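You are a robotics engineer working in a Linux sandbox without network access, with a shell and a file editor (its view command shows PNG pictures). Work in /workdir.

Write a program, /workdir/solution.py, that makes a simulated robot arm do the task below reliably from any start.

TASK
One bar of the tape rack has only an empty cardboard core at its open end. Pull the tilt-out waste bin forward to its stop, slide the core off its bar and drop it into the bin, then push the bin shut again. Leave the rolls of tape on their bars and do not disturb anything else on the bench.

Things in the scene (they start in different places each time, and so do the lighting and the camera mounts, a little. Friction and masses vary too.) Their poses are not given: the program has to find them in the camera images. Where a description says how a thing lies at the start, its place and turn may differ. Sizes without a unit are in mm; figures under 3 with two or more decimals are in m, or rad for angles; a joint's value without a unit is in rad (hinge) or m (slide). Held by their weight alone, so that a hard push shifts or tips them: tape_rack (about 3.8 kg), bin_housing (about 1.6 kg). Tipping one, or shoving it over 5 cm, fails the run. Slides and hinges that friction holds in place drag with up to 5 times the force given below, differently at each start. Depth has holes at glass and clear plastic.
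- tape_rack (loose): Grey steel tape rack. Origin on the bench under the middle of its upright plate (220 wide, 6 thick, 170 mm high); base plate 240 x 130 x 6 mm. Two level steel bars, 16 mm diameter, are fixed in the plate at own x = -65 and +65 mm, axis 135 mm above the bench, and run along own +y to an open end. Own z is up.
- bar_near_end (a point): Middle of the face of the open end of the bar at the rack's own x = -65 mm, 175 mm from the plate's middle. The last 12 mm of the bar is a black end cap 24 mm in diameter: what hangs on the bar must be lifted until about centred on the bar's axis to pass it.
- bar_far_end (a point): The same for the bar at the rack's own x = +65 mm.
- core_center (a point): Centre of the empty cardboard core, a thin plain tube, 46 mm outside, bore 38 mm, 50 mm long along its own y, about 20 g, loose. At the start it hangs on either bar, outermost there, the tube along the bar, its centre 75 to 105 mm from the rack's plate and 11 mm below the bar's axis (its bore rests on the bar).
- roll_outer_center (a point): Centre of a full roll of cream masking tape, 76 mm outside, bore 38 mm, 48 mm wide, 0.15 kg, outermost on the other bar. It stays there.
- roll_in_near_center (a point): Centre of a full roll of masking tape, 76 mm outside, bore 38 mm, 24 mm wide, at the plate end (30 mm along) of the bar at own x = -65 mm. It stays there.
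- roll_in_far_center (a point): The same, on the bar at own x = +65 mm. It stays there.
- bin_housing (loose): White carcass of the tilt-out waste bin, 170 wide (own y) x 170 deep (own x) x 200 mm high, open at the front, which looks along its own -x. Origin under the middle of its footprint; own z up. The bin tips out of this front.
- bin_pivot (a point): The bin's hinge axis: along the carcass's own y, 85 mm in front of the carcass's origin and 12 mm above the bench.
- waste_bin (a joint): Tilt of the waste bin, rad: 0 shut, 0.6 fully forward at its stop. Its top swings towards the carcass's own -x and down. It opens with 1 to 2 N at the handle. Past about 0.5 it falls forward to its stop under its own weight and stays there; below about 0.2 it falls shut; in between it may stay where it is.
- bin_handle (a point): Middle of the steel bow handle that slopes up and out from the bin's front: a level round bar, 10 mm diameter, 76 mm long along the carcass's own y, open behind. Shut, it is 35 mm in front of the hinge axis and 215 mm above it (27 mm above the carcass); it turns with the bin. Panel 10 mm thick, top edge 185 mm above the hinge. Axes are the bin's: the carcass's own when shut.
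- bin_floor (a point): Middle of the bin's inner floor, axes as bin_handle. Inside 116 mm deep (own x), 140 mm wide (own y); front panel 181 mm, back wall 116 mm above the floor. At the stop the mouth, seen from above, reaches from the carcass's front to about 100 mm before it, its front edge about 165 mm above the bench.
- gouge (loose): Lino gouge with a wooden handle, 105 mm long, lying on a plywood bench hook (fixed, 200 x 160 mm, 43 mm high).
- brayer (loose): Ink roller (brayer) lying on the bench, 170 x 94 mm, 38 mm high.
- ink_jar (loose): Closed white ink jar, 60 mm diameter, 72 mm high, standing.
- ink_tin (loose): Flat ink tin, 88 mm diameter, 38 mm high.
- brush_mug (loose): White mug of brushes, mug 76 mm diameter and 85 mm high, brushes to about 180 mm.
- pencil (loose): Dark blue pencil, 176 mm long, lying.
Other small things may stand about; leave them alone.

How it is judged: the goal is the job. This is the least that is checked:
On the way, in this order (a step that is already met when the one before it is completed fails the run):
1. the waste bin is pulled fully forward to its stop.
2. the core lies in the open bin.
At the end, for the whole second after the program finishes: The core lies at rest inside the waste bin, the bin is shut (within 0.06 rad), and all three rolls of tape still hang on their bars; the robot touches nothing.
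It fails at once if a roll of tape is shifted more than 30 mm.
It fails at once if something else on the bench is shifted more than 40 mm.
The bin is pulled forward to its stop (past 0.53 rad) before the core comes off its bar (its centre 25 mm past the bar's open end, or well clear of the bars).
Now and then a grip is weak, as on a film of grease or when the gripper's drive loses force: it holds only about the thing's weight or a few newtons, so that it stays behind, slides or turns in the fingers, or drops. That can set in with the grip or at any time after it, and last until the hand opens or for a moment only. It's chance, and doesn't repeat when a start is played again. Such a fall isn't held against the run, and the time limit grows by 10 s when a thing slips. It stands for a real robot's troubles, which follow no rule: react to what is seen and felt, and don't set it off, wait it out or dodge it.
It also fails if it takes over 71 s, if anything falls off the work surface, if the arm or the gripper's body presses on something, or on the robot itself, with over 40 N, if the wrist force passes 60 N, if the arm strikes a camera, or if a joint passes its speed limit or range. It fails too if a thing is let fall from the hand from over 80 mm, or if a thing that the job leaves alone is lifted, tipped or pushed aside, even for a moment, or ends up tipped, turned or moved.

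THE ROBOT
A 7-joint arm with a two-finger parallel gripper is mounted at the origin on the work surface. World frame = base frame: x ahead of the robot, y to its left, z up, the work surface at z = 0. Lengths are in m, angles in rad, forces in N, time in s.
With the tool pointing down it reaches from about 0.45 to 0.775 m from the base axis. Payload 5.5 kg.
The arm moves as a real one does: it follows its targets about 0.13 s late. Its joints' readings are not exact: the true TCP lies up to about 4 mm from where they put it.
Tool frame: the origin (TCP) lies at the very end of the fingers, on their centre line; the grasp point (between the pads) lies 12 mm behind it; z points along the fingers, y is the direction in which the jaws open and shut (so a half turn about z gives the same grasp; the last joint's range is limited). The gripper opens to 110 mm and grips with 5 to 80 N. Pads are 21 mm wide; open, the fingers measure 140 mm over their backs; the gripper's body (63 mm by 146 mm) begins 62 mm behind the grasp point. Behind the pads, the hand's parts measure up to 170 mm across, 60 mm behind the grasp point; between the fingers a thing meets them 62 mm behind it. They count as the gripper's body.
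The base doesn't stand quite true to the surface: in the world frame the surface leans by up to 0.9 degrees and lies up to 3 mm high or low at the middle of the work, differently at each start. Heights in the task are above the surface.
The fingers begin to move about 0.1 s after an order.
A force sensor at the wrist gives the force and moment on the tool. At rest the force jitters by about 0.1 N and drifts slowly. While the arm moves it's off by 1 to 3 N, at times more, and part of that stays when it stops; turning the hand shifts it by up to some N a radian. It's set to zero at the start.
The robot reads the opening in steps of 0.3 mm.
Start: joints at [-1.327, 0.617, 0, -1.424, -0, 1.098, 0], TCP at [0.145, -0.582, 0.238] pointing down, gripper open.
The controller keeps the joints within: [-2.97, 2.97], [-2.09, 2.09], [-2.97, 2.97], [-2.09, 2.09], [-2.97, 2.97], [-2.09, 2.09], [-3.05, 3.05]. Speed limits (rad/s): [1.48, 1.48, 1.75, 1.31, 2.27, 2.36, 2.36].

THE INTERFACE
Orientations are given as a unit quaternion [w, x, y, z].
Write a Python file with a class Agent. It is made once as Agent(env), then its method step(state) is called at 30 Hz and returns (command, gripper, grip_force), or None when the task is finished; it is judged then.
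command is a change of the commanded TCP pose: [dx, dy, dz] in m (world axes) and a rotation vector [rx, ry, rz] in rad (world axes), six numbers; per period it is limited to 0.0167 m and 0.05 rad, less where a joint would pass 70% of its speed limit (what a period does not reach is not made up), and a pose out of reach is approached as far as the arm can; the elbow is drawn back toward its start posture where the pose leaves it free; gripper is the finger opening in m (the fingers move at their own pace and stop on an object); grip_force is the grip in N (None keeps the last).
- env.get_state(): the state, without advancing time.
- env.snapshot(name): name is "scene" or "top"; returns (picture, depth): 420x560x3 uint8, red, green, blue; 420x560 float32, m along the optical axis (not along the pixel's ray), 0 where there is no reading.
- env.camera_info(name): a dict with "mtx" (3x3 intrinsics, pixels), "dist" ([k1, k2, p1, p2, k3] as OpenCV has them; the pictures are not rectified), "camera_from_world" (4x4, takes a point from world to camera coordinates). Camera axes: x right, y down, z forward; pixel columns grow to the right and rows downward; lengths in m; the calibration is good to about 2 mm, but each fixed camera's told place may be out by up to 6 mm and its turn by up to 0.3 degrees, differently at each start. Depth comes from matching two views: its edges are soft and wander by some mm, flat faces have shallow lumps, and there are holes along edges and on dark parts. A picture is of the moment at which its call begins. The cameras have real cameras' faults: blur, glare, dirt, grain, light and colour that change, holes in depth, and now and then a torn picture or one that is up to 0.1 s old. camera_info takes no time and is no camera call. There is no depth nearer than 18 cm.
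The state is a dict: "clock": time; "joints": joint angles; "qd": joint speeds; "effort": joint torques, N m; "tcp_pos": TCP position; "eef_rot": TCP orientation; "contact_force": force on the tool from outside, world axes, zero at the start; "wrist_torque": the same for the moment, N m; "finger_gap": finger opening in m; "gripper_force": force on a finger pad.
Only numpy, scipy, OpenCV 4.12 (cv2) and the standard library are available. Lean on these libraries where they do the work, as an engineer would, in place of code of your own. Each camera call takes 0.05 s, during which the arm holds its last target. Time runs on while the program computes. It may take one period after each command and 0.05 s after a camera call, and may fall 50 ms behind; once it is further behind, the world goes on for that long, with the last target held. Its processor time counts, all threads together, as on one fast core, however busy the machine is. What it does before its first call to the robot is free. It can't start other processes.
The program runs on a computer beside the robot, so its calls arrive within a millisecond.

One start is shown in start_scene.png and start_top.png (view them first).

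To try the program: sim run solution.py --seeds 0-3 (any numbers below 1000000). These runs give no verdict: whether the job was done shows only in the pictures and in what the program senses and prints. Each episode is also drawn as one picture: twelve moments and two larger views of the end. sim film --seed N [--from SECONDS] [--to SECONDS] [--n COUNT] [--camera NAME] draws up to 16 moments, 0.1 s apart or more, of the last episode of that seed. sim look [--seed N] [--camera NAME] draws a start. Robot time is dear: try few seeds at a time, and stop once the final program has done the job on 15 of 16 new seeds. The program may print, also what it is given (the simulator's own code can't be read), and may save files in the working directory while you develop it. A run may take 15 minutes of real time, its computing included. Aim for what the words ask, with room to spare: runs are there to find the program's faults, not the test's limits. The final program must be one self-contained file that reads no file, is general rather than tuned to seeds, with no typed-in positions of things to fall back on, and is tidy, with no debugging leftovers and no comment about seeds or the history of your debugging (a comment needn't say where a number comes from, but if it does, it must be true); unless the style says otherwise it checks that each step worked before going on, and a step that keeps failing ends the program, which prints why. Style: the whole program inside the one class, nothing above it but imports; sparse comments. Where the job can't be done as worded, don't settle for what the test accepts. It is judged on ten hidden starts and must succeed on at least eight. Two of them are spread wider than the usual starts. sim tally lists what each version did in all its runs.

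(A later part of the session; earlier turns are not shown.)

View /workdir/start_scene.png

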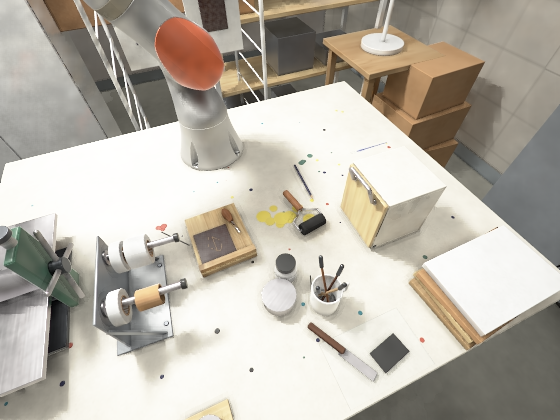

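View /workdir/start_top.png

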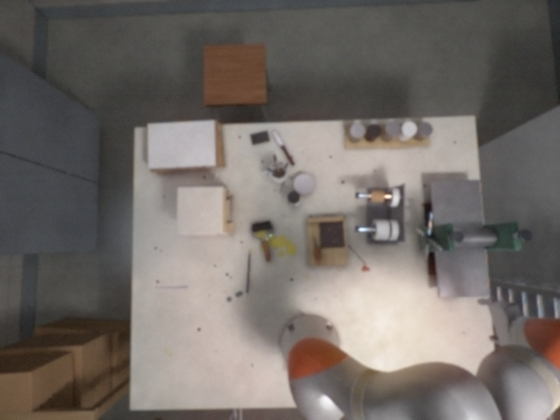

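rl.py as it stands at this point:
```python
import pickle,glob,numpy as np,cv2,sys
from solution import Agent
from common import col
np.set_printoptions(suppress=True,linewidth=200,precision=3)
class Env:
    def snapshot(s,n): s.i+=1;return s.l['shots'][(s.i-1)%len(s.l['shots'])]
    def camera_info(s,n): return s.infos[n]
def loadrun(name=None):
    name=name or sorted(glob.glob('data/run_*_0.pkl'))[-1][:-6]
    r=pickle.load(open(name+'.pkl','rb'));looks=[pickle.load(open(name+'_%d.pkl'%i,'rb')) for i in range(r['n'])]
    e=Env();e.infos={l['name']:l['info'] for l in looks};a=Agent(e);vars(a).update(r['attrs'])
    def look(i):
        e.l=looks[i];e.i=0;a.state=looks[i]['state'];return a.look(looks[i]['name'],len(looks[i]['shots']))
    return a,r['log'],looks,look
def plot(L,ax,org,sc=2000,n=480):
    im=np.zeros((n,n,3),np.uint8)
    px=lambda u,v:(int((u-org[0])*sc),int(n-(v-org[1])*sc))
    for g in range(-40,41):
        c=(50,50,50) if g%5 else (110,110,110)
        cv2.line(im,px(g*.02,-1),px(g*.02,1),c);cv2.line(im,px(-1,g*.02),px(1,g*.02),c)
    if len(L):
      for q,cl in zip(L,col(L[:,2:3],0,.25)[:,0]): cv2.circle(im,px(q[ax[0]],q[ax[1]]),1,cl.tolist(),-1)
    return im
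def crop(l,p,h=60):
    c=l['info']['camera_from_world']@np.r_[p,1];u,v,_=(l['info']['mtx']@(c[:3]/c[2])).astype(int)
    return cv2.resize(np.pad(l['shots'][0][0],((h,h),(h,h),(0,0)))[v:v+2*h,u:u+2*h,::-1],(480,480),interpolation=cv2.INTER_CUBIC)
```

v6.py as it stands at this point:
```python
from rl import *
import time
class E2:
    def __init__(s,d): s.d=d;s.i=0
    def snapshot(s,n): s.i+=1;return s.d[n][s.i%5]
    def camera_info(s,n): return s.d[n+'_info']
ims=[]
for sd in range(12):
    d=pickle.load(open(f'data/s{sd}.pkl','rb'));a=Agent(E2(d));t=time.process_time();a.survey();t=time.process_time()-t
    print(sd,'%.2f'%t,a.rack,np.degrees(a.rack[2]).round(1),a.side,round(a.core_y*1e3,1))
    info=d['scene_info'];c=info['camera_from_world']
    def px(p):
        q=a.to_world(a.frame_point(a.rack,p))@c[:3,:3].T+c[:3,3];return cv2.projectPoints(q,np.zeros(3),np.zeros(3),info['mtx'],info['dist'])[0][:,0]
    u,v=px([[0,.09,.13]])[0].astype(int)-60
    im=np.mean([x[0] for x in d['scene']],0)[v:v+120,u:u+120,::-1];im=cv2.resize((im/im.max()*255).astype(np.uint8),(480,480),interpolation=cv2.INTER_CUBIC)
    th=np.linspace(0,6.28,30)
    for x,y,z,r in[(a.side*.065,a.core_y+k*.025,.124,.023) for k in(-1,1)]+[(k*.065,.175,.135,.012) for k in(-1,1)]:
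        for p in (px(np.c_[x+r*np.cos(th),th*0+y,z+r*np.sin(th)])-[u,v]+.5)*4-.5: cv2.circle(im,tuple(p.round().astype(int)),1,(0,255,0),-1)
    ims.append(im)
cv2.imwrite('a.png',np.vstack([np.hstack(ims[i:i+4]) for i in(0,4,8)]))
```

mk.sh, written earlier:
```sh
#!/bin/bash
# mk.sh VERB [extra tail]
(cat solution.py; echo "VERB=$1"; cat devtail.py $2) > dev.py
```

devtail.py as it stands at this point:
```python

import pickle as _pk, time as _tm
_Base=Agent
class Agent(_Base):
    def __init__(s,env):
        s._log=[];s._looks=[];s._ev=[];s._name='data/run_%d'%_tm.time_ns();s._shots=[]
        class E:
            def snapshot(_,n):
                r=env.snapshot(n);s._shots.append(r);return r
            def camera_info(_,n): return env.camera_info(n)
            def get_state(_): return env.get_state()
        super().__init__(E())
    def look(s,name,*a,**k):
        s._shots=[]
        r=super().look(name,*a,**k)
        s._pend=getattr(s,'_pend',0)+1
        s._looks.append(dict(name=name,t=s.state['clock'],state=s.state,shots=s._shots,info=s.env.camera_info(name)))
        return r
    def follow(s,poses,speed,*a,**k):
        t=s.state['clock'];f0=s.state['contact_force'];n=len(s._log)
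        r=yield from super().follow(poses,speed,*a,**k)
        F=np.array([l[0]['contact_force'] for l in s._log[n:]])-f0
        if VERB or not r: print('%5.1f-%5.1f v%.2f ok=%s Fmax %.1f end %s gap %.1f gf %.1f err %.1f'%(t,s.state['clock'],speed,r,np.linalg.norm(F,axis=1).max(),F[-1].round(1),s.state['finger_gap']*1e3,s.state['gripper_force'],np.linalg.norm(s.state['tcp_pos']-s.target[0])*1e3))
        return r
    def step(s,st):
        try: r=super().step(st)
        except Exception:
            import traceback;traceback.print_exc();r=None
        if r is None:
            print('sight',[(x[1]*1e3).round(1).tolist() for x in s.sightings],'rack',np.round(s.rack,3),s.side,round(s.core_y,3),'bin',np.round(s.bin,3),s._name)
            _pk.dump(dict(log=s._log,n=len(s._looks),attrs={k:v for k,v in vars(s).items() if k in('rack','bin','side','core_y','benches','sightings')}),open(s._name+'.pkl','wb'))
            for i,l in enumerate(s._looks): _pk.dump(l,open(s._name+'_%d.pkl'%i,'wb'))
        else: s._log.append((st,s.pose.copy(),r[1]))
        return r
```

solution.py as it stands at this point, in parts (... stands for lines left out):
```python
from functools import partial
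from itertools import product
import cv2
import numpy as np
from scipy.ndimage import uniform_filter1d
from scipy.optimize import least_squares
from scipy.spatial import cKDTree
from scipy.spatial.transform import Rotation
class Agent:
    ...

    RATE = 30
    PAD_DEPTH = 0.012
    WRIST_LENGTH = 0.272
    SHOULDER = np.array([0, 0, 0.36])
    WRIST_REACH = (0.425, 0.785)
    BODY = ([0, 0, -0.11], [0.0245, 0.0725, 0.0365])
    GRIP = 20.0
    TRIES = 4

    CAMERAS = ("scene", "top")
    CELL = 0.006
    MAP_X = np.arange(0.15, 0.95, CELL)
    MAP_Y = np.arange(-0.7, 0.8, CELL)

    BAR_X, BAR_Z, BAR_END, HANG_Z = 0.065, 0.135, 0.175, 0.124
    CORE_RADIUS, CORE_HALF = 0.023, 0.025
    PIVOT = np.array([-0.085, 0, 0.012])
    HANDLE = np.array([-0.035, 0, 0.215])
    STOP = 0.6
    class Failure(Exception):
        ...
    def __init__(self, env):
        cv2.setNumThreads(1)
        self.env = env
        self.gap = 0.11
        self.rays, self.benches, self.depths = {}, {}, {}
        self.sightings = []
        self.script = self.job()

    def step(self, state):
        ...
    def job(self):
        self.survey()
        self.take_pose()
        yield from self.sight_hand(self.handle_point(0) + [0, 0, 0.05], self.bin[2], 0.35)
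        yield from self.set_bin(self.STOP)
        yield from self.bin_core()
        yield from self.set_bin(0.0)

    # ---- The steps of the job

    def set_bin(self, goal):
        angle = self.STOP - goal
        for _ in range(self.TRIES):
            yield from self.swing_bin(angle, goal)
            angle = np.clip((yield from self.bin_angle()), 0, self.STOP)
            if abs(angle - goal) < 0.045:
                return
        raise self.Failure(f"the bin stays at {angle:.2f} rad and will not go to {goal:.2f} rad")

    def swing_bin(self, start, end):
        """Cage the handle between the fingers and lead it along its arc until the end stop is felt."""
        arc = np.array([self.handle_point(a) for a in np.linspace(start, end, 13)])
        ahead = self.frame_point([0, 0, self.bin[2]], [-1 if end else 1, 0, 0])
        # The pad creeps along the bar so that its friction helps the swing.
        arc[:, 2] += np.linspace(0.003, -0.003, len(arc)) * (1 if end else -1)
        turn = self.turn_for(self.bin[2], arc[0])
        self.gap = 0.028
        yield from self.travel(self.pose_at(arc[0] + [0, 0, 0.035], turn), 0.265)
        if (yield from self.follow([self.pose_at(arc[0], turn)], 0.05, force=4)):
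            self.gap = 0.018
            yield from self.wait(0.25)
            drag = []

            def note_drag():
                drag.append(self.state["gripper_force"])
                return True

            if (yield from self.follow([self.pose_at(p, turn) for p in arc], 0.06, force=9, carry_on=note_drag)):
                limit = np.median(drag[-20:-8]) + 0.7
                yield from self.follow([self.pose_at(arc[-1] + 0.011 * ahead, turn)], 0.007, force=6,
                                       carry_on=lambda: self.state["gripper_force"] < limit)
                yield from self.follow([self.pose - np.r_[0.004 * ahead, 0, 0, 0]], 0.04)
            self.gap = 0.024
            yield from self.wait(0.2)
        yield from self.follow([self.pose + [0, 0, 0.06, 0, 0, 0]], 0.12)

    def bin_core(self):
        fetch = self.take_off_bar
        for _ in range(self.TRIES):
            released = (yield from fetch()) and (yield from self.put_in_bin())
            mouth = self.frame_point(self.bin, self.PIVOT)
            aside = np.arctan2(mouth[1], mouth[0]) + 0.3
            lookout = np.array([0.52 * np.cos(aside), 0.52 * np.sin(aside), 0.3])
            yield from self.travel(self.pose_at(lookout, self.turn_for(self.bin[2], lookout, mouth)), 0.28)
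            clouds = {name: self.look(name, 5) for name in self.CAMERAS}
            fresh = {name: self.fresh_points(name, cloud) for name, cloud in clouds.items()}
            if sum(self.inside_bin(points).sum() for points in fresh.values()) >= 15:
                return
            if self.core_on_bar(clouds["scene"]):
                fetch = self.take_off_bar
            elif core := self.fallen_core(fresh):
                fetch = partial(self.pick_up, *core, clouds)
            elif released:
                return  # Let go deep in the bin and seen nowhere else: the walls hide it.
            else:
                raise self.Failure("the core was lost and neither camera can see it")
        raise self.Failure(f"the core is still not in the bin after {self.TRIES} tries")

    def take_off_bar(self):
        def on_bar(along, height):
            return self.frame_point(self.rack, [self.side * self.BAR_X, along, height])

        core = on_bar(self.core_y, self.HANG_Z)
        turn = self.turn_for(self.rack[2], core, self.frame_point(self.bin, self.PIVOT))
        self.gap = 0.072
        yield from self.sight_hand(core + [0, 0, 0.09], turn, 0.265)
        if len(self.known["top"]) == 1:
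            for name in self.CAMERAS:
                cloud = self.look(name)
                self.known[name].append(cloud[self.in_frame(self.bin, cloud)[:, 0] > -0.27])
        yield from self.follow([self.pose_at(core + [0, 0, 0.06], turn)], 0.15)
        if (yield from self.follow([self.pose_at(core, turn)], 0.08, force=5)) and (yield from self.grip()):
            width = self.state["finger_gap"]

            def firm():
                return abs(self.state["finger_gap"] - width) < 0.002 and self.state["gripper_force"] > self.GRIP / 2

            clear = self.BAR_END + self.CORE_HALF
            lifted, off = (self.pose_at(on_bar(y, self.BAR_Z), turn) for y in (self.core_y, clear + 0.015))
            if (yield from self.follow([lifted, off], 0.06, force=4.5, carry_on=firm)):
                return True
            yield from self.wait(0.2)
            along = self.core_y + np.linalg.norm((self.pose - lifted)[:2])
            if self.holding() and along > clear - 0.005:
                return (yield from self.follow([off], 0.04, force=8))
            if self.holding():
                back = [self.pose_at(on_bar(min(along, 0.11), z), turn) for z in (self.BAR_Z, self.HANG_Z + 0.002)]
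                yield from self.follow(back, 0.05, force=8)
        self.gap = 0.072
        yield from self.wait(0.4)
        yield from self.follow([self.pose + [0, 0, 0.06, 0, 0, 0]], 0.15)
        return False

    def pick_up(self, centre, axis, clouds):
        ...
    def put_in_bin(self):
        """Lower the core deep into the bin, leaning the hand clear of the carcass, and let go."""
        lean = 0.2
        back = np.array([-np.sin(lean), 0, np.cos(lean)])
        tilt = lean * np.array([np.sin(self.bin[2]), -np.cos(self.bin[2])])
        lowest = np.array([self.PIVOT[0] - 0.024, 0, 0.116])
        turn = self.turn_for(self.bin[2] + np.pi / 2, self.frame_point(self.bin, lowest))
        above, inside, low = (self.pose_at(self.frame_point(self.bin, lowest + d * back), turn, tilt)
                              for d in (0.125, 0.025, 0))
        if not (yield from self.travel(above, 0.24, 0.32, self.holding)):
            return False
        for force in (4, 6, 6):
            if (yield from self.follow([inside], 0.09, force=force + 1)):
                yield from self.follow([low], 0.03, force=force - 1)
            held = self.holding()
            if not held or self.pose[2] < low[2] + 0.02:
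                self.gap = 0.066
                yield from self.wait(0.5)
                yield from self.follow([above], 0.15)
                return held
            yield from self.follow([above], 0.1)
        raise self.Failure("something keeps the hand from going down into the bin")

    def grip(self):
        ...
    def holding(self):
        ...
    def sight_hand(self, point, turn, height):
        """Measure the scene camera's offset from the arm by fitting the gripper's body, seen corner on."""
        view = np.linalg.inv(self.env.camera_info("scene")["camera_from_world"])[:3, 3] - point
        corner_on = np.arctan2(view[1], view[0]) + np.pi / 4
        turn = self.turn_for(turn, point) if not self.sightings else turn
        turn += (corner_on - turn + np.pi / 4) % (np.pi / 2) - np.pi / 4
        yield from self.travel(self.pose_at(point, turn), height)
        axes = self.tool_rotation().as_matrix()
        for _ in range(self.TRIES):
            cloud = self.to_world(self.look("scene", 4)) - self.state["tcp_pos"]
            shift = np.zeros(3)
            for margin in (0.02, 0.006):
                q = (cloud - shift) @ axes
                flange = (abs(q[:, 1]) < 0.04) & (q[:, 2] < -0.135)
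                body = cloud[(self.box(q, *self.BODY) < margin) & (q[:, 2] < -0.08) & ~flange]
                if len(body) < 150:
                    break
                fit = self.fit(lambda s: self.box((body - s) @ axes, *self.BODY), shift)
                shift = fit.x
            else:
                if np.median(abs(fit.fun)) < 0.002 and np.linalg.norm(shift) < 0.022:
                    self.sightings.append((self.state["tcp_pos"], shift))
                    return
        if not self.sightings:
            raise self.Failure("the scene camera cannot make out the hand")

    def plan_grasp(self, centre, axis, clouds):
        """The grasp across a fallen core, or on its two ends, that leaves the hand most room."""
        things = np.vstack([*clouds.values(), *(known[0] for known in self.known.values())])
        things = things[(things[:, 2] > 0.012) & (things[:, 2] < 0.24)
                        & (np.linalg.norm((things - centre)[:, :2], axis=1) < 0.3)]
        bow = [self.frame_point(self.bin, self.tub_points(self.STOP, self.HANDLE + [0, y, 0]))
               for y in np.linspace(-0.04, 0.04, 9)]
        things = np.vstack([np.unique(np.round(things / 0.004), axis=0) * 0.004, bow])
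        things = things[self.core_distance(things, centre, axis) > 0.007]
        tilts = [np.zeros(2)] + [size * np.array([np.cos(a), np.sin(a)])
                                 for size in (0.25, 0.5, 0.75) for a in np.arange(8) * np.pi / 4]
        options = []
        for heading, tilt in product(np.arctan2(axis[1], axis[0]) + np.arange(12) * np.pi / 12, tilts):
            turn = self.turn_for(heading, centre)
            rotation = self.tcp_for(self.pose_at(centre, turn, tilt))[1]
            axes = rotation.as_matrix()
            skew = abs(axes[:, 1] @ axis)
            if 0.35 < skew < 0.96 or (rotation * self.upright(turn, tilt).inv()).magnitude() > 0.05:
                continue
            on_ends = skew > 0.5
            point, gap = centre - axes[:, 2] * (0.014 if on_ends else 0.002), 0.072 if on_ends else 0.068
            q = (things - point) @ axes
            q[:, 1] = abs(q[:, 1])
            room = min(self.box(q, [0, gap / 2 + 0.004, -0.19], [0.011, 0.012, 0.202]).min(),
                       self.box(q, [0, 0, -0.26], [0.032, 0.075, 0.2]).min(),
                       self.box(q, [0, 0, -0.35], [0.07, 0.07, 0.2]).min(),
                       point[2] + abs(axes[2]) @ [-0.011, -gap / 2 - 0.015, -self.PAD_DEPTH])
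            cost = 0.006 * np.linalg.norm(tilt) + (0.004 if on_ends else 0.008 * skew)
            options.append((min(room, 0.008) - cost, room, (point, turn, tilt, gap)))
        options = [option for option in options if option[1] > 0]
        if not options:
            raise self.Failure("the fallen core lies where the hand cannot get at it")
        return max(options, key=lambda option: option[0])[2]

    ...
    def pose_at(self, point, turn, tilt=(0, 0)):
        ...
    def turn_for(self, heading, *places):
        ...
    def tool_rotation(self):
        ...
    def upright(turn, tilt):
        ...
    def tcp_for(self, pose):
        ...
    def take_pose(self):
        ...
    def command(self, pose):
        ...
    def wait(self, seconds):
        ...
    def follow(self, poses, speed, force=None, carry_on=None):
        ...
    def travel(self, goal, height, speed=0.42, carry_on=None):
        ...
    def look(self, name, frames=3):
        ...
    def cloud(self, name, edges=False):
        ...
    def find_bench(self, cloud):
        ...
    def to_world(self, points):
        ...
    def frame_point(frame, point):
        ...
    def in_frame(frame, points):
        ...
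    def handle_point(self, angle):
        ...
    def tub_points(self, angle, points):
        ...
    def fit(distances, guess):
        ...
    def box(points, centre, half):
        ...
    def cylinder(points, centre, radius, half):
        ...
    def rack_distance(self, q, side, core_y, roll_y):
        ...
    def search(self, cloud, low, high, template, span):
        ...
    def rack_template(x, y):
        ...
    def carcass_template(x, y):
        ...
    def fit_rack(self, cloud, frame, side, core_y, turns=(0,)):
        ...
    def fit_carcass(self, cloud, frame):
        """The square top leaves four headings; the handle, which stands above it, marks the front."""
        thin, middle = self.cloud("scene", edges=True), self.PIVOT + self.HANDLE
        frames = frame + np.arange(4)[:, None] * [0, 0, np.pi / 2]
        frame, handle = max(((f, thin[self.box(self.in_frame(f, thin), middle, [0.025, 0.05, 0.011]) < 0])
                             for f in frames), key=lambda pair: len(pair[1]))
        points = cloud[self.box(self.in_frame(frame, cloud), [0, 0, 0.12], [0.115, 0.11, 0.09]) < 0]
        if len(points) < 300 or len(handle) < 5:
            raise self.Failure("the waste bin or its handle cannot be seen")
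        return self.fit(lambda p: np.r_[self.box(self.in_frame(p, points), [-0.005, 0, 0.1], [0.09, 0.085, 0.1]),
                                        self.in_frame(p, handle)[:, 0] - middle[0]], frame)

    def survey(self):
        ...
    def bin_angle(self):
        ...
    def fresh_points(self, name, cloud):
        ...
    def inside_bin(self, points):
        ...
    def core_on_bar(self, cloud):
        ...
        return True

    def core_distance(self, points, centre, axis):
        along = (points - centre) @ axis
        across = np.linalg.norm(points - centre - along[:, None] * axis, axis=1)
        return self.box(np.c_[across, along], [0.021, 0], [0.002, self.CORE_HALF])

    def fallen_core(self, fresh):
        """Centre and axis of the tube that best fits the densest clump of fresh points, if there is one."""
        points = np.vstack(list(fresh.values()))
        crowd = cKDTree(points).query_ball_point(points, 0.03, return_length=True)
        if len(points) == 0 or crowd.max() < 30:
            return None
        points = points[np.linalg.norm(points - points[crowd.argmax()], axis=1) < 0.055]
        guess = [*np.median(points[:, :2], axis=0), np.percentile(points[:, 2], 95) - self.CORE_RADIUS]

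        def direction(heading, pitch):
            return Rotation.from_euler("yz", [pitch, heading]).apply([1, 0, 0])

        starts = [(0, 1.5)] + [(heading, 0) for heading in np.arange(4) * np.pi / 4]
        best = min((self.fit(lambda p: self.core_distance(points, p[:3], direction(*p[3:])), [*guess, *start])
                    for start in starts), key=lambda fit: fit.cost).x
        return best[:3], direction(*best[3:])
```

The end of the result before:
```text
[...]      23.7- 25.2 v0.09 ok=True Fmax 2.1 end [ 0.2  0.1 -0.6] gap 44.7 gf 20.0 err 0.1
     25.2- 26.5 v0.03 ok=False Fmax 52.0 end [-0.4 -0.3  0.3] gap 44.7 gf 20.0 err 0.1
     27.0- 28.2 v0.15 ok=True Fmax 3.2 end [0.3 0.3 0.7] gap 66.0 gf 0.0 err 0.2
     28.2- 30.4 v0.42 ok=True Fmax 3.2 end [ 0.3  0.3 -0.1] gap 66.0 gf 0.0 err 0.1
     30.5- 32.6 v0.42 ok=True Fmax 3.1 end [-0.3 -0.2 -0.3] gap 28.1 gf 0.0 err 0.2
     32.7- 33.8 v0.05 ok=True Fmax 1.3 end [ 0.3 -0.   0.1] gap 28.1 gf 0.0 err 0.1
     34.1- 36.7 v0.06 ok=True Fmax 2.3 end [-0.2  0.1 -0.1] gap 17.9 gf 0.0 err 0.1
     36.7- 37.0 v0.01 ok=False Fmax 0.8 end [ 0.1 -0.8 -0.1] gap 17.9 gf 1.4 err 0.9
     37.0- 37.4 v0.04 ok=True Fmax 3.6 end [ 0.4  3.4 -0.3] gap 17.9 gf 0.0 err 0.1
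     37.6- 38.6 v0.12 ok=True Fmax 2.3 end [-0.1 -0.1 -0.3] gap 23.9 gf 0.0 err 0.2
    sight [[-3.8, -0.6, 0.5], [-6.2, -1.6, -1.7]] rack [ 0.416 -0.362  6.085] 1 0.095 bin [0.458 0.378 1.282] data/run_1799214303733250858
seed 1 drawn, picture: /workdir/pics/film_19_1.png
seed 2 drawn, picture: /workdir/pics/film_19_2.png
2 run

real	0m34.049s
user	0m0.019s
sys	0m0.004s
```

```bash
cd /workdir; cat > v7.py <<'E'
from rl import *
from scipy.spatial.transform import Rotation as Ro
for n,t0,t1 in(('data/run_1799214303754752530',24.0,24.9),('data/run_1799214303733250858',25.7,26.6)):
    a,log,looks,look=loadrun(n);f0=None
    for st,p,g in log:
        if t0<st['clock']<t1:
            if f0 is None:f0=st['contact_force'];m0=st['wrist_torque']
            R=Ro.from_quat(st['eef_rot'],scalar_first=True);gp=st['tcp_pos']-R.apply([0,0,.012])+a.sightings[0][1]
            ax,og=a.benches['scene'];q=a.in_frame(a.bin,(gp-og)@ax)+[.085,0,0]
            print('%.2f'%st['clock'],(q*1e3).round(1),a.in_frame([0,0,a.bin[2]],st['contact_force']-f0).round(1),a.in_frame([0,0,a.bin[2]],st['wrist_torque']-m0).round(2),round(st['gripper_force'],1))
E
python3 v7.py; sim film --seed 2 --from 25.6 --to 27.6 --n 4
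```

```text
24.01 [-27.5  -0.  133.3] [0. 0. 0.] [0. 0. 0.] 20.0
24.04 [-27.3  -0.  132.3] [-0.4 -0.2 -0.3] [-0.01 -0.01  0.  ] 20.0
24.07 [-27.1  -0.  131.3] [-0.9  0.4 -0.2] [-0.   -0.01  0.01] 20.0
24.11 [-26.9  -0.  130.4] [-0.8  0.4  0.1] [-0.02 -0.01 -0.01] 20.0
24.14 [-26.7  -0.  129.4] [-0.1  0.8  0.3] [-0.   -0.01  0.  ] 20.0
24.18 [-26.5  -0.  128.4] [-0.5  0.4  1.2] [-0.01 -0.02 -0.  ] 20.0
24.21 [-26.3  -0.  127.4] [-1.   0.3  0.4] [-0.01  0.02  0.01] 20.0
24.24 [-26.1  -0.  126.4] [-1.1 -0.1  0.3] [-0.03 -0.01 -0.01] 20.0
24.27 [-25.9  -0.  125.5] [-1.  -0.3  0.9] [-0.01 -0.01  0.  ] 20.0
24.31 [-25.7  -0.  124.5] [-1.4 -0.3  0.1] [-0.01 -0.    0.01] 20.0
24.34 [-25.5  -0.  123.5] [-2.1 -0.1  0.1] [-0.03  0.    0.01] 20.0
24.38 [-25.3   0.  122.5] [-0.7  0.  -0.1] [-0.02 -0.01 -0.  ] 20.0
24.41 [-25.1   0.  121.5] [-0.5  0.  -0.5] [-0.01  0.    0.01] 20.0
24.44 [-24.9   0.  120.6] [-0.9  0.1  0.1] [-0.03 -0.02  0.02] 20.0
24.48 [-24.7   0.  119.6] [-1.6 -0.1  2.9] [0.27 0.02 0.06] 20.0
24.51 [-24.6   0.  118.9] [-6.7  1.3 23.8] [1.97 0.21 0.46] 20.0
24.54 [-24.5  -0.  118.4] [-8.9  2.7 34.1] [2.86 0.24 0.62] 20.0
24.57 [-24.5  -0.1 118.4] [-3.   0.7  9.7] [0.85 0.04 0.2 ] 20.0
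24.61 [-24.6  -0.1 118.8] [-0.6 -0.  -0.7] [ 0.   -0.01  0.  ] 20.0
24.64 [-24.7  -0.  119.4] [-0.7 -0.1 -0.3] [-0.01 -0.02  0.  ] 20.0
24.68 [-24.8  -0.  119.9] [-0.5  0.  -0. ] [-0.01 -0.01  0.01] 20.0
24.71 [-24.9  -0.  120.3] [-0.3  0.1  0.2] [-0.02 -0.01 -0.01] 20.0
24.74 [-24.9  -0.  120.5] [-0.6 -0.2  0. ] [-0. -0. -0.] 20.0
24.77 [-24.9  -0.  120.7] [-0.7 -0.2  0. ] [-0.   -0.02 -0.01] 20.0
24.81 [-25.   -0.  120.8] [-0.6 -0.1  0.1] [-0.01 -0.01 -0.  ] 20.0
24.84 [-25.   -0.  120.8] [-0.7  0.3  0.1] [-0.02  0.   -0.  ] 20.0
24.88 [-25.   -0.  120.9] [-0.8  0.2  0. ] [-0.02 -0.    0.  ] 20.0
25.72 [-27.3   0.  132.3] [0. 0. 0.] [0. 0. 0.] 20.0
25.75 [-27.1   0.  131.3] [ 0.4 -0.6  0.1] [-0.01 -0.01  0.  ] 20.0
25.78 [-26.9   0.  130.4] [ 0.9 -0.3 -0.3] [-0.01  0.    0.  ] 20.0
25.82 [-26.7   0.  129.4] [ 0.9 -0.  -0.5] [ 0. -0. -0.] 20.0
25.85 [-26.5   0.  128.4] [ 0.3 -0.  -0.5] [0.01 0.   0.01] 20.0
25.88 [-26.3   0.  127.4] [ 0.6 -0.6 -0.6] [-0.01  0.    0.01] 20.0
25.92 [-26.1   0.  126.5] [ 0.3 -1.2 -1.1] [-0.02 -0.    0.01] 20.0
25.95 [-25.9   0.  125.5] [ 0.5  0.1 -0.5] [0.01 0.01 0.01] 20.0
25.98 [-25.7   0.  124.5] [ 0.5 -0.3 -0.6] [0.01 0.01 0.01] 20.0
26.02 [-25.5   0.  123.5] [ 0.6 -0.1 -0. ] [ 0.   -0.    0.01] 20.0
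26.05 [-25.3   0.  122.5] [ 0.8  0.3 -0.4] [-0.01  0.   -0.  ] 20.0
26.08 [-25.1   0.  121.6] [0.1 0.  0. ] [-0.01 -0.    0.01] 20.0
26.12 [-24.9   0.  120.6] [-0.5 -0.1 -0.2] [-0.01 -0.01  0.02] 20.0
26.15 [-24.7   0.  119.6] [-4.8  1.5 21.7] [ 1.77 -0.17  0.37] 20.0
26.18 [-24.5   0.  119.1] [-8.9  3.8 49.9] [ 4.03 -0.5   0.79] 20.0
26.22 [-24.4   0.  119.2] [-1.2  0.6 13.9] [ 1.09 -0.19  0.17] 20.0
26.25 [-24.6  -0.  119.6] [-0.1  0.4 -0.8] [-0.03 -0.    0.01] 20.0
26.28 [-24.8  -0.  120.3] [ 0.1  0.6 -1.1] [-0.02 -0.    0.02] 20.0
26.32 [-25.   -0.  120.8] [ 0.1  0.5 -0.7] [-0.01 -0.02  0.01] 20.0
26.35 [-25.1  -0.  121.2] [ 0.4  0.1 -0.5] [-0.   -0.03  0.01] 20.0
26.38 [-25.1  -0.  121.5] [ 0.2  0.3 -0.6] [-0.02 -0.    0.  ] 20.0
26.42 [-25.1  -0.  121.6] [ 0.6  0.1 -0.5] [-0.02 -0.01  0.02] 20.0
26.45 [-25.2   0.  121.7] [ 0.2  0.1 -0.7] [-0.01 -0.01  0.01] 20.0
26.48 [-25.2   0.  121.8] [ 0.4  0.  -0.6] [ 0.   -0.01  0.01] 20.0
26.52 [-25.2   0.  121.8] [ 0.3  0.1 -0.8] [-0.03 -0.01  0.02] 20.0
26.55 [-25.2   0.  121.9] [ 0.1  0.1 -0.9] [-0.03 -0.02  0.01] 20.0
26.58 [-25.2   0.  121.9] [-0.   0.1 -0.8] [-0.01 -0.    0.03] 20.0
picture: /workdir/pics/part_0_2.png
```

```bash
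cd /workdir; cat > v7.py <<'E'
from rl import *
for n,ts in(('data/run_1799214303754752530',((9.2,10.8),(34.2,36.3))),('data/run_1799214303733250858',((9.2,11.8),(36,37.4)))):
    a,log,looks,look=loadrun(n)
    for t0,t1 in ts:
      o=[]
      for st,p,g in log[::2]:
        if t0<st['clock']<t1:
            ax,og=a.benches['scene'];q=a.in_frame(a.bin,(st['tcp_pos']+a.sightings[0][1]-og)@ax)+[.085,0,0]
            o.append('%.1f:%.1f'%(q[0]*1e3,st['gripper_force']))
      print(*o)
    for i,l in enumerate(looks):
        if l['name']=='scene' and l['t']>9:
            look(i);a.env.i=0
            try: next(a.bin_angle())
            except StopIteration as e: print(round(l['t'],1),round(e.value,3))
            except Exception as e: print(round(l['t'],1),'unseen')
E
python3 v7.py
```

```text
-122.4:0.3 -125.6:0.3 -128.8:0.3 -131.9:0.3 -135.0:0.2 -138.0:0.2 -141.0:0.2 -143.9:0.2 -146.6:0.2 -148.6:0.2 -149.7:0.1 -150.1:0.1 -150.2:0.2 -150.2:0.2 -150.3:0.4 -150.5:1.1 -150.7:1.0 -150.6:0.0 -149.8:0.0 -148.6:0.0 -147.8:0.0 -147.4:0.0 -147.3:0.0 -147.3:0.0
-64.6:0.3 -60.8:0.3 -57.0:0.2 -53.2:0.2 -49.3:0.2 -45.5:0.1 -41.7:0.1 -38.5:0.0 -36.4:0.0 -35.5:0.0 -35.2:0.0 -35.1:0.0 -35.0:0.0 -34.9:0.0 -34.6:0.0 -34.2:0.0 -33.8:0.0 -33.3:0.0 -32.9:0.0 -32.4:0.0 -31.9:0.0 -31.5:0.0 -31.0:0.0 -30.5:0.9 -30.3:1.3 -30.4:0.1 -31.2:0.0 -32.3:0.0 -33.1:0.0 -33.5:0.0 -33.6:0.0
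11.8 0.592
14.0 0.586
14.0 0.587
28.7 0.589
37.4 -0.004
-122.6:0.1 -125.8:0.1 -128.9:0.1 -132.1:0.1 -135.1:0.1 -138.2:0.1 -141.1:0.0 -144.1:0.0 -146.8:0.0 -148.7:0.0 -149.8:0.0 -150.2:0.0 -150.4:0.0 -150.4:0.0 -150.5:0.0 -150.7:0.0 -151.1:0.0 -151.5:0.0 -151.9:0.0 -152.4:0.0 -152.9:0.0 -153.3:0.0 -153.8:0.0 -154.3:0.0 -154.7:0.0 -155.2:0.0 -155.7:0.0 -156.1:0.0 -156.6:0.0 -157.1:0.0 -157.5:0.0 -157.9:1.9 -158.2:1.6 -158.1:0.5 -157.3:0.0 -156.2:0.0 -155.4:0.0 -155.1:0.0 -154.9:0.0
-60.8:0.0 -57.0:0.1 -53.2:0.2 -49.3:0.2 -45.5:0.2 -41.7:0.0 -38.6:0.0 -36.6:0.0 -35.7:0.0 -35.4:0.0 -35.2:0.0 -35.2:0.0 -35.0:0.0 -34.7:0.4 -34.5:2.1 -34.4:1.7 -34.8:0.0 -35.9:0.0 -36.9:0.0 -37.4:0.0 -37.6:0.0
12.9 0.638
15.8 0.632
15.8 0.635
30.5 0.636
38.6 0.0
```

```bash
cd /workdir; python3 - <<'E'
s=open('solution.py').read()
a=s.index("    def set_bin"); b=s.index("    def bin_core")
s=s[:a]+'''    def set_bin(self, goal):
        angle = self.STOP - goal
        for _ in range(self.TRIES):
            felt = yield from self.swing_bin(angle, goal)
            angle = np.clip((yield from self.bin_angle()), 0, self.STOP)
            if abs(angle - goal) < (0.055 if felt else 0.03):
                return
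        raise self.Failure(f"the bin stays at {angle:.2f} rad and will not go to {goal:.2f} rad")

    def swing_bin(self, start, end):
        """Cage the handle between the fingers and lead it along its arc. Returns whether the stop was felt."""
        way = 1 if end > 0 else -1
        arc = np.array([self.handle_point(a) for a in [*np.linspace(start, end - 0.01 * way, 12), end + 0.07 * way]])
        # The pad creeps across the bar in the direction in which its friction helps the swing.
        arc[:, 2] += way * np.r_[np.linspace(0.003, -0.002, 12), -0.004]
        turn = self.turn_for(self.bin[2], arc[0])
        *swing, beyond = (self.pose_at(point, turn) for point in arc)
        felt, drag = False, []

        def note_drag():
            drag.append(self.state["gripper_force"])
            return True

        self.gap = 0.028
        yield from self.travel(swing[0] + [0, 0, 0.035, 0, 0, 0], 0.265)
        if (yield from self.follow(swing[:1], 0.04, force=4)):
            self.gap = 0.018
            yield from self.wait(0.25)
            if (yield from self.follow(swing, 0.06, force=9, carry_on=note_drag)):
                limit = np.median(drag[-20:-8]) + 0.7
                felt = not (yield from self.follow([beyond], 0.008, force=6,
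                                                   carry_on=lambda: self.state["gripper_force"] < limit))
                back = swing[-1] - beyond
                yield from self.follow([self.pose + 0.005 * back / np.linalg.norm(back)], 0.05)
            self.gap = 0.024
            yield from self.wait(0.2)
        yield from self.follow([self.pose + [0, 0, 0.06, 0, 0, 0]], 0.12)
        return felt

'''+s[b:]
s=s.replace("    GRIP = 20.0\n","    GRIP = 20.0\n    SHALLOW = 0.005\n")
s=s.replace("[self.side * self.BAR_X, along, height])","[self.side * self.BAR_X, along, height + self.SHALLOW])")
s=s.replace("(0.014 if on_ends else 0.002)","(0.014 if on_ends else self.SHALLOW - 0.001)")
a=s.index("        lowest = np.array"); b=s.index("            held = self.holding()")
s=s[:a]+'''        lowest = np.array([self.PIVOT[0] - 0.025, 0, 0.123])
        turn = self.turn_for(self.bin[2] + np.pi / 2, self.frame_point(self.bin, lowest))
        # The ends of the gripper's body stop just above the bin's side walls.
        jaws = self.tcp_for(self.pose_at(self.frame_point(self.bin, lowest), turn, tilt))[1].apply([0, 1, 0])
        lowest += back * self.BODY[1][1] * abs(jaws @ self.benches["scene"][0][:, 2])
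        above, inside, low = (self.pose_at(self.frame_point(self.bin, lowest + d * back), turn, tilt)
                              for d in (0.12, 0.009, 0))
        if not (yield from self.travel(above, 0.245, 0.32, self.holding)):
            return False
        for force in (4, 6, 6):
            if (yield from self.follow([inside], 0.08, force=force + 1)):
                yield from self.follow([low], 0.012, force=force - 1)
'''+s[b:]
s=s.replace('''        if len(points) < 300 or len(handle) < 5:''','''        front = thin[self.box(self.in_frame(frame, thin), [-0.095, 0, 0.09], [0.015, 0.055, 0.05]) < 0]
        points = np.vstack([points, front])
        if len(points) < 300 or len(handle) < 5:''')
s=s.replace('''        yield from self.sight_hand(self.handle_point(0) + [0, 0, 0.05], self.bin[2], 0.35)
''','''        handle = self.handle_point(0)
        yield from self.sight_hand(handle + [0, 0, 0.05], self.turn_for(self.bin[2], handle), 0.35)
''').replace("        turn = self.turn_for(turn, point) if not self.sightings else turn\n","").replace("        self.gap = 0.11\n","        self.gap = 0.028\n")
open('solution.py','w').write(s)
s=open('devtail.py').read()
s=s.replace("    def step(s,st):",'''    def bin_angle(s):
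        r=yield from super().bin_angle()
        print('   angle %.3f'%r);return r
    def inside_bin(s,p):
        r=super().inside_bin(p);print('   fresh',len(p),'inside',r.sum());return r
    def fallen_core(s,f):
        r=super().fallen_core(f);print('   fallen',r and np.round(r,3).tolist());return r
    def plan_grasp(s,*a):
        t=_tm.process_time();r=super().plan_grasp(*a);print('   plan',np.round(np.hstack(r),3),'%.2f s'%(_tm.process_time()-t));return r
    def step(s,st):''').replace("'sightings')","'sightings','known')")
s=s.replace("        if VERB or not r:","        if VERB or (not r and speed>.009) or np.linalg.norm(F,axis=1).max()>7.5:")
open('devtail.py','w').write(s)
E
cat > inject.py <<'E'

_Dev=Agent
class Agent(_Dev):
    def put_in_bin(s):
        if not hasattr(s,'_t0'): s._t0=s.state['clock']+DELAYS[int(s.rack[0]*1e2)%len(DELAYS)];print('inject at',s._t0)
        return (yield from super().put_in_bin())
    def step(s,st):
        t0=getattr(s,'_t0',1e9);r=super().step(st)
        if r is not None and t0<st['clock']<t0+.15: return r[0],.056,r[2]
        return r
E
python3 v6.py >/dev/null; rm data/run_*; ./mk.sh 1; sim run dev.py --seeds 1-1;  ./mk.sh "1;DELAYS=[.9]" inject.py; sim run dev.py --seeds 2-2
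```

```text
seed 1: ran (40.69 s, 0.72 s of it while the program computed)
  peaks (forces smoothed over 0.04 s; joint_speed as a share of its limit): {'wrist_N': 3.93, 'joint_speed': 0.49}
  printed:
      0.0-  4.9 v0.42 ok=True Fmax 6.9 end [0.9 1.6 0.2] gap 28.1 gf 0.0 err 0.2
      5.0-  6.0 v0.42 ok=True Fmax 1.5 end [-0.2  0.6 -0.4] gap 28.1 gf 0.0 err 0.1
      6.1-  7.3 v0.04 ok=True Fmax 1.7 end [-0.  -0.4 -0.3] gap 28.1 gf 0.0 err 0.1
      7.6- 10.2 v0.06 ok=True Fmax 3.2 end [0.4 0.3 0.2] gap 17.9 gf 0.2 err 0.2
     10.2- 11.4 v0.01 ok=False Fmax 0.9 end [ 0.2  0.2 -0.3] gap 17.9 gf 1.3 err 1.1
     11.4- 11.9 v0.05 ok=True Fmax 3.9 end [ 0.4 -2.6 -1.9] gap 17.9 gf 0.0 err 0.1
     12.1- 13.0 v0.12 ok=True Fmax 2.9 end [ 0.2 -0.3  0.7] gap 23.9 gf 0.0 err 0.2
       angle 0.611
     13.0- 15.1 v0.42 ok=True Fmax 5.7 end [ 0.1 -1.4 -0.5] gap 72.0 gf 0.0 err 0.3
     15.2- 16.6 v0.15 ok=True Fmax 2.3 end [-0.2  0.2  0.2] gap 72.0 gf 0.0 err 0.1
     16.6- 17.8 v0.08 ok=True Fmax 2.0 end [ 0.2  0.1 -0.3] gap 72.0 gf 0.0 err 0.1
     18.4- 21.1 v0.06 ok=True Fmax 2.7 end [ 0.3 -0.9 -0.9] gap 44.7 gf 20.0 err 0.1
     21.1- 23.1 v0.32 ok=True Fmax 5.2 end [-0.6  0.7 -0.4] gap 44.7 gf 20.0 err 0.3
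     23.2- 24.9 v0.08 ok=True Fmax 2.9 end [ 0.4 -0.2 -0.4] gap 44.7 gf 20.0 err 0.2
     24.9- 26.1 v0.01 ok=True Fmax 0.9 end [ 0.1 -0.   0.2] gap 44.7 gf 20.0 err 0.0
     26.6- 27.9 v0.15 ok=True Fmax 2.4 end [-0.3  0.2  0.5] gap 66.0 gf 0.0 err 0.1
     27.9- 29.9 v0.42 ok=True Fmax 4.3 end [ 0.6  1.2 -0.1] gap 66.0 gf 0.0 err 0.1
       fresh 60 inside 44
       fresh 89 inside 86
     30.0- 32.1 v0.42 ok=True Fmax 4.3 end [-0.1 -0.1 -0.4] gap 28.1 gf 0.0 err 0.3
     32.2- 33.5 v0.04 ok=True Fmax 1.3 end [ 0.1  0.  -0.1] gap 28.1 gf 0.0 err 0.1
     33.8- 36.4 v0.06 ok=True Fmax 4.6 end [-0.   0.1  0. ] gap 17.9 gf 0.0 err 0.1
     36.4- 37.4 v0.01 ok=False Fmax 0.9 end [ 0.6  0.4 -0.5] gap 17.9 gf 1.2 err 1.1
     37.4- 37.9 v0.05 ok=True Fmax 3.8 end [-0.8  2.3  1.6] gap 17.9 gf 0.0 err 0.1
     38.1- 39.0 v0.12 ok=True Fmax 2.6 end [ 0.1 -0.3  0.3] gap 23.9 gf 0.0 err 0.2
       angle -0.007
    sight [[2.8, -1.8, -3.4], [0.4, -2.8, -3.6]] rack [ 0.59  -0.231  0.22 ] -1 0.085 bin [0.501 0.423 1.676] data/run_1799214422076826854
seed 1 drawn, picture: /workdir/pics/film_20_1.png
1 run
seed 2: ran (54.71 s, 1.21 s of it while the program computed)
  peaks (forces smoothed over 0.04 s; joint_speed as a share of its limit): {'wrist_N': 4.67, 'joint_speed': 0.66}
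  printed:
      0.0-  4.7 v0.42 ok=True Fmax 5.0 end [0.1 0.2 0.4] gap 28.1 gf 0.0 err 0.2
      4.8-  6.0 v0.42 ok=True Fmax 2.0 end [-0.2  0.  -0.1] gap 28.1 gf 0.0 err 0.0
      6.1-  7.4 v0.04 ok=True Fmax 1.8 end [-0.4  0.  -0.1] gap 28.1 gf 0.0 err 0.1
      7.7- 10.2 v0.06 ok=True Fmax 2.6 end [ 0.4 -0.6 -0.4] gap 17.9 gf 0.0 err 0.1
     10.2- 12.1 v0.01 ok=False Fmax 1.6 end [0.5 0.9 1.3] gap 17.9 gf 1.0 err 1.1
     12.1- 12.6 v0.05 ok=True Fmax 3.4 end [-0.5 -2.6 -1.8] gap 17.9 gf 0.0 err 0.1
     12.8- 13.7 v0.12 ok=True Fmax 1.9 end [0.5 0.3 0.4] gap 23.9 gf 0.0 err 0.2
       angle 0.632
     13.7- 16.5 v0.42 ok=True Fmax 4.4 end [-0.6 -0.2 -0. ] gap 72.0 gf 0.0 err 0.2
     16.6- 17.8 v0.15 ok=True Fmax 2.9 end [-0.2 -0.5 -0.6] gap 72.0 gf 0.0 err 0.2
     17.8- 18.9 v0.08 ok=True Fmax 2.3 end [0.5 0.4 0.4] gap 72.0 gf 0.0 err 0.1
     19.5- 22.1 v0.06 ok=True Fmax 1.9 end [ 0.3 -1.  -0.4] gap 44.7 gf 20.0 err 0.1
    inject at 22.9667
     22.1- 23.3 v0.32 ok=False Fmax 3.9 end [-0.7  1.   0.1] gap 35.9 gf 0.0 err 39.1
     23.3- 25.8 v0.42 ok=True Fmax 7.1 end [-1.3 -0.7 -0.5] gap 29.9 gf 0.0 err 0.2
       fresh 202 inside 0
       fresh 182 inside 1
       fallen [[0.581, 0.23, 0.023], [0.174, 0.985, 0.001]]
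       plan [ 0.582  0.229  0.027 -0.175  0.177  0.177  0.068] 0.27 s
     25.9- 28.8 v0.42 ok=True Fmax 4.9 end [ 0.1 -0.6  0.2] gap 68.1 gf 0.0 err 0.1
     28.9- 30.6 v0.15 ok=True Fmax 2.8 end [-0.6  0.2 -1. ] gap 68.1 gf 0.0 err 0.2
     30.6- 32.1 v0.04 ok=True Fmax 1.2 end [-0.5  0.4  0.2] gap 68.1 gf 0.0 err 0.1
     32.7- 34.5 v0.18 ok=True Fmax 3.1 end [ 0.1  0.2 -0.2] gap 45.0 gf 20.0 err 0.2
     34.5- 37.4 v0.32 ok=True Fmax 4.0 end [-1.   1.5  0.4] gap 45.0 gf 20.0 err 0.1
     37.5- 39.3 v0.08 ok=True Fmax 2.1 end [-0.2 -0.4 -0.3] gap 45.0 gf 20.0 err 0.2
     39.3- 40.4 v0.01 ok=True Fmax 0.9 end [ 0.6 -0.1  0.5] gap 45.0 gf 20.0 err 0.1
     40.9- 42.2 v0.15 ok=True Fmax 2.3 end [-0.6  0.   0.2] gap 66.0 gf 0.0 err 0.2
     42.2- 44.3 v0.42 ok=True Fmax 3.4 end [ 0.6  0.1 -0.1] gap 66.0 gf 0.0 err 0.1
       fresh 0 inside 0
       fresh 153 inside 81
     44.4- 46.5 v0.42 ok=True Fmax 4.0 end [ 0.3 -0.1 -0.2] gap 28.1 gf 0.0 err 0.2
     46.6- 47.9 v0.04 ok=True Fmax 1.4 end [-0.1  0.2  0.5] gap 28.1 gf 0.0 err 0.1
     48.2- 50.8 v0.06 ok=True Fmax 2.4 end [ 0.  -0.4 -0.6] gap 17.9 gf 0.0 err 0.1
     50.8- 51.4 v0.01 ok=False Fmax 0.8 end [ 0.1 -0.1  0.3] gap 17.9 gf 1.5 err 1.0
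     51.4- 51.9 v0.05 ok=True Fmax 4.3 end [0.2 3.4 1. ] gap 17.9 gf 0.0 err 0.1
     52.1- 53.0 v0.12 ok=True Fmax 2.3 end [ 0.5 -0.3  0.1] gap 23.9 gf 0.0 err 0.2
       angle -0.004
    sight [[-3.9, -1.0, 0.4], [-6.2, -1.7, -1.7]] rack [ 0.416 -0.362  6.085] 1 0.095 bin [0.458 0.378 1.282] data/run_1799214456428585222
seed 2 drawn, picture: /workdir/pics/film_21_2.png
1 run
```

View /workdir/pics/film_21_2.png

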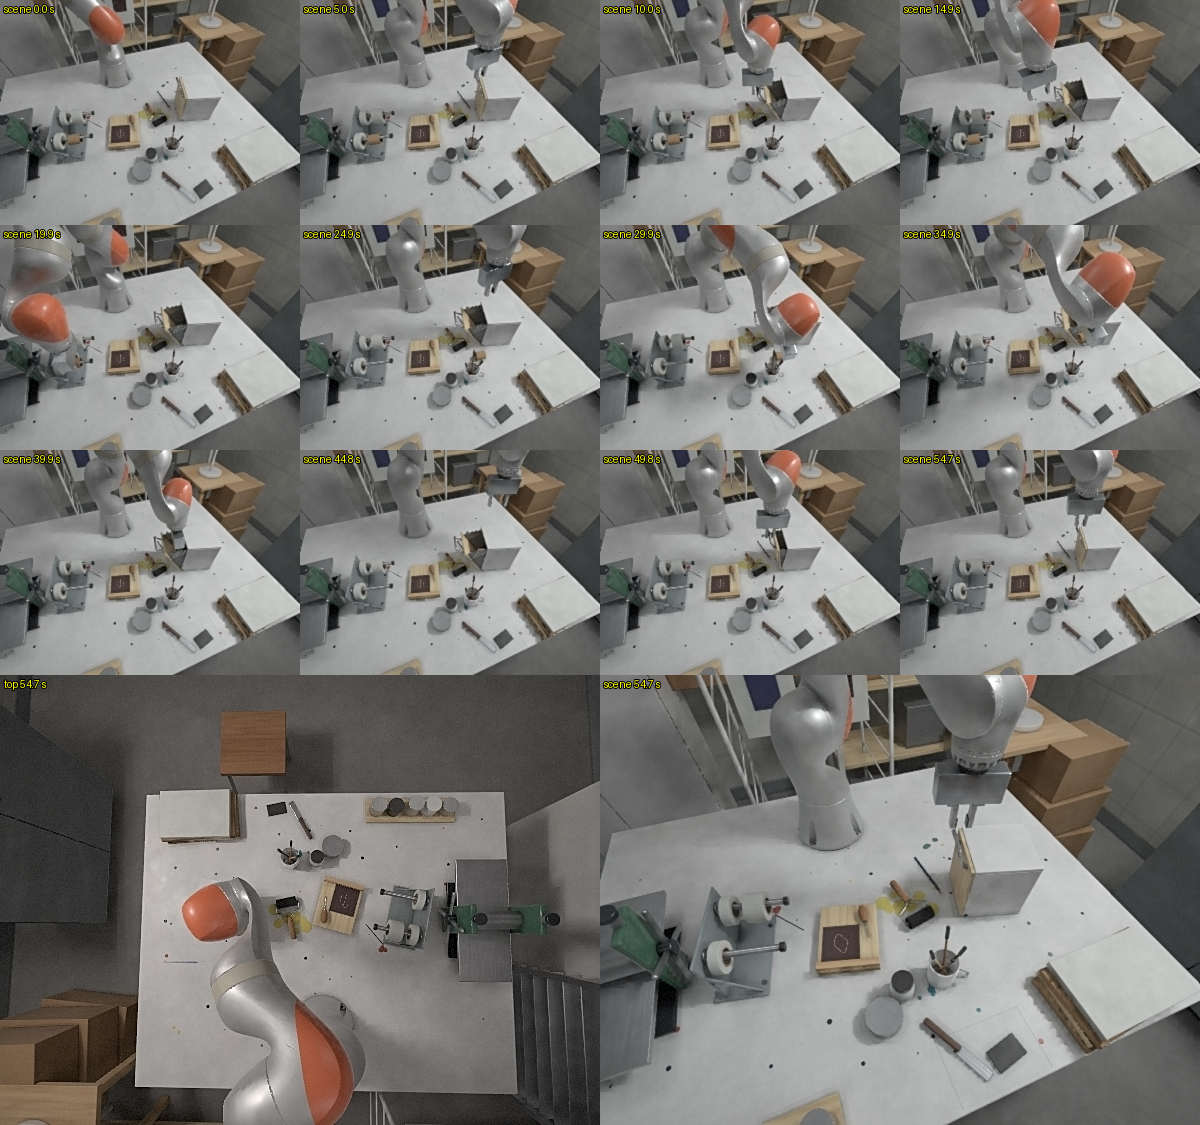

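```bash
cd /workdir; python3 - <<'E'
s=open('solution.py').read()
a=s.index("    def bin_core"); b=s.index("    def take_off_bar")
s=s[:a]+'''    def bin_core(self):
        fetch = self.take_off_bar
        for _ in range(self.TRIES):
            released = (yield from fetch()) and (yield from self.put_in_bin())
            fetch = yield from self.find_core(released)
            if fetch is None:
                return
        raise self.Failure(f"the core is still not in the bin after {self.TRIES} tries")

    def find_core(self, released):
        """Look with the arm out of the way. Returns the step that fetches the core, or None if it is in the bin."""
        mouth = self.frame_point(self.bin, self.PIVOT)
        aside = np.arctan2(mouth[1], mouth[0]) + 0.3
        lookout = np.array([0.52 * np.cos(aside), 0.52 * np.sin(aside), 0.3])
        yield from self.travel(self.pose_at(lookout, self.turn_for(self.bin[2], lookout, mouth)), 0.28)
        core = None
        for _ in range(8):
            clouds = {name: self.look(name, 4) for name in self.CAMERAS}
            fresh = np.vstack([self.fresh_points(name, cloud) for name, cloud in clouds.items()])
            if self.inside_bin(fresh).sum() >= 25:
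                return None
            if self.core_on_bar(clouds["scene"]):
                return self.take_off_bar
            before, core = core, self.fallen_core(fresh)
            if before and core and np.linalg.norm(core[0] - before[0]) < 0.004:
                return partial(self.pick_up, *core, clouds)
            yield from self.wait(0.2)
        if core:
            raise self.Failure("the fallen core does not come to rest")
        if not released:
            raise self.Failure("the core was lost and neither camera can see it")
        print("The core was let go deep in the bin and is seen nowhere else; taking it to be hidden there.")
        return None

'''+s[b:]
s=s.replace('''    def fallen_core(self, fresh):''','''    def fallen_core(self, points):''').replace("        points = np.vstack(list(fresh.values()))\n","")
open('solution.py','w').write(s)
E
rm data/run_*; ./mk.sh 0; time sim run dev.py --seeds 3-10
```

```text
seed 3: ran (41.63 s, 0.86 s of it while the program computed)
  peaks (forces smoothed over 0.04 s; joint_speed as a share of its limit): {'wrist_N': 5.41, 'joint_speed': 0.64}
  printed:
       angle 0.615
       fresh 114 inside 94
       angle -0.005
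    sight [[1.0, -2.1, -1.0], [-0.6, -1.1, 1.0]] rack [ 0.567 -0.338  0.047] -1 0.088 bin [0.537 0.457 1.642] data/run_1799214519830659078
seed 4: ran (41.5 s, 0.77 s of it while the program computed)
  peaks (forces smoothed over 0.04 s; joint_speed as a share of its limit): {'wrist_N': 4.63, 'joint_speed': 0.63}
  printed:
       angle 0.612
       fresh 94 inside 68
       angle -0.005
    sight [[-2.4, -1.4, 4.4], [-4.9, -1.8, 4.9]] rack [ 0.544 -0.338  6.074] -1 0.088 bin [0.5   0.473 1.397] data/run_1799214519830082847
seed 5: ran (41.33 s, 0.86 s of it while the program computed)
  peaks (forces smoothed over 0.04 s; joint_speed as a share of its limit): {'wrist_N': 7.82, 'joint_speed': 0.64}
  printed:
       angle 0.615
       fresh 101 inside 81
     34.2- 36.8 v0.06 ok=True Fmax 8.1 end [-0.7 -0.2 -0.2] gap 17.9 gf 0.0 err 0.2
       angle -0.007
    sight [[2.6, -4.5, 2.1], [1.9, -3.5, 3.4]] rack [ 0.485 -0.349  6.182] 1 0.105 bin [0.538 0.468 1.513] data/run_1799214519877571078
seed 6: ran (51.93 s, 1.1 s of it while the program computed)
  peaks (forces smoothed over 0.04 s; joint_speed as a share of its limit): {'wrist_N': 4.0, 'joint_speed': 0.64}
  printed:
       angle 0.615
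     18.8- 18.8 v0.06 ok=False Fmax 0.0 end [0. 0. 0.] gap 44.7 gf 2.2 err 0.4
       fresh 5 inside 0
       fresh 228 inside 184
       angle -0.000
    sight [[-2.0, -2.9, 1.7], [-1.2, -4.6, 1.1], [-1.1, -4.8, 1.2]] rack [ 0.549 -0.262 -0.052] 1 0.078 bin [0.592 0.388 1.562] data/run_1799214519838177209
seed 7: ran (42.77 s, 0.67 s of it while the program computed)
  peaks (forces smoothed over 0.04 s; joint_speed as a share of its limit): {'wrist_N': 4.65, 'joint_speed': 0.61}
  printed:
       angle 0.626
       fresh 131 inside 90
       angle -0.004
    sight [[0.1, -0.8, 1.9], [-3.2, -1.4, 1.4]] rack [ 0.564 -0.28   6.138] -1 0.1 bin [0.474 0.387 1.125] data/run_1799214558007821967
seed 8: ran (42.06 s, 0.72 s of it while the program computed)
  peaks (forces smoothed over 0.04 s; joint_speed as a share of its limit): {'wrist_N': 5.57, 'joint_speed': 0.62}
  printed:
       angle 0.627
       fresh 76 inside 61
       angle -0.005
    sight [[5.1, -2.9, -3.0], [2.5, -4.0, -0.3]] rack [ 0.484 -0.365  0.153] -1 0.087 bin [0.588 0.416 1.105] data/run_1799214558928447518
seed 9: ran (40.23 s, 0.67 s of it while the program computed)
  peaks (forces smoothed over 0.04 s; joint_speed as a share of its limit): {'wrist_N': 3.47, 'joint_speed': 0.66}
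  printed:
       angle 0.618
       fresh 101 inside 75
       angle -0.007
    sight [[-2.9, -1.6, 1.8], [-5.0, -1.8, 1.2]] rack [ 0.458 -0.254  6.133] -1 0.092 bin [0.512 0.314 1.425] data/run_1799214561139987644
seed 10: ran (40.43 s, 0.73 s of it while the program computed)
  peaks (forces smoothed over 0.04 s; joint_speed as a share of its limit): {'wrist_N': 5.31, 'joint_speed': 0.64}
  printed:
       angle 0.615
       fresh 138 inside 121
       angle -0.005
    sight [[2.1, 0.7, 2.4], [-0.2, 0.8, 1.2]] rack [ 0.512 -0.265  6.1  ] -1 0.079 bin [0.615 0.305 1.405] data/run_1799214573127965357
seed 3 drawn, picture: /workdir/pics/film_29_3.png
seed 4 drawn, picture: /workdir/pics/film_29_4.png
seed 5 drawn, picture: /workdir/pics/film_29_5.png
seed 6 drawn, picture: /workdir/pics/film_29_6.png
seed 7 drawn, picture: /workdir/pics/film_29_7.png
seed 8 drawn, picture: /workdir/pics/film_29_8.png
seed 9 drawn, picture: /workdir/pics/film_29_9.png
seed 10 drawn, picture: /workdir/pics/film_29_10.png
8 run

real	1m34.522s
user	0m0.018s
sys	0m0.007s
```

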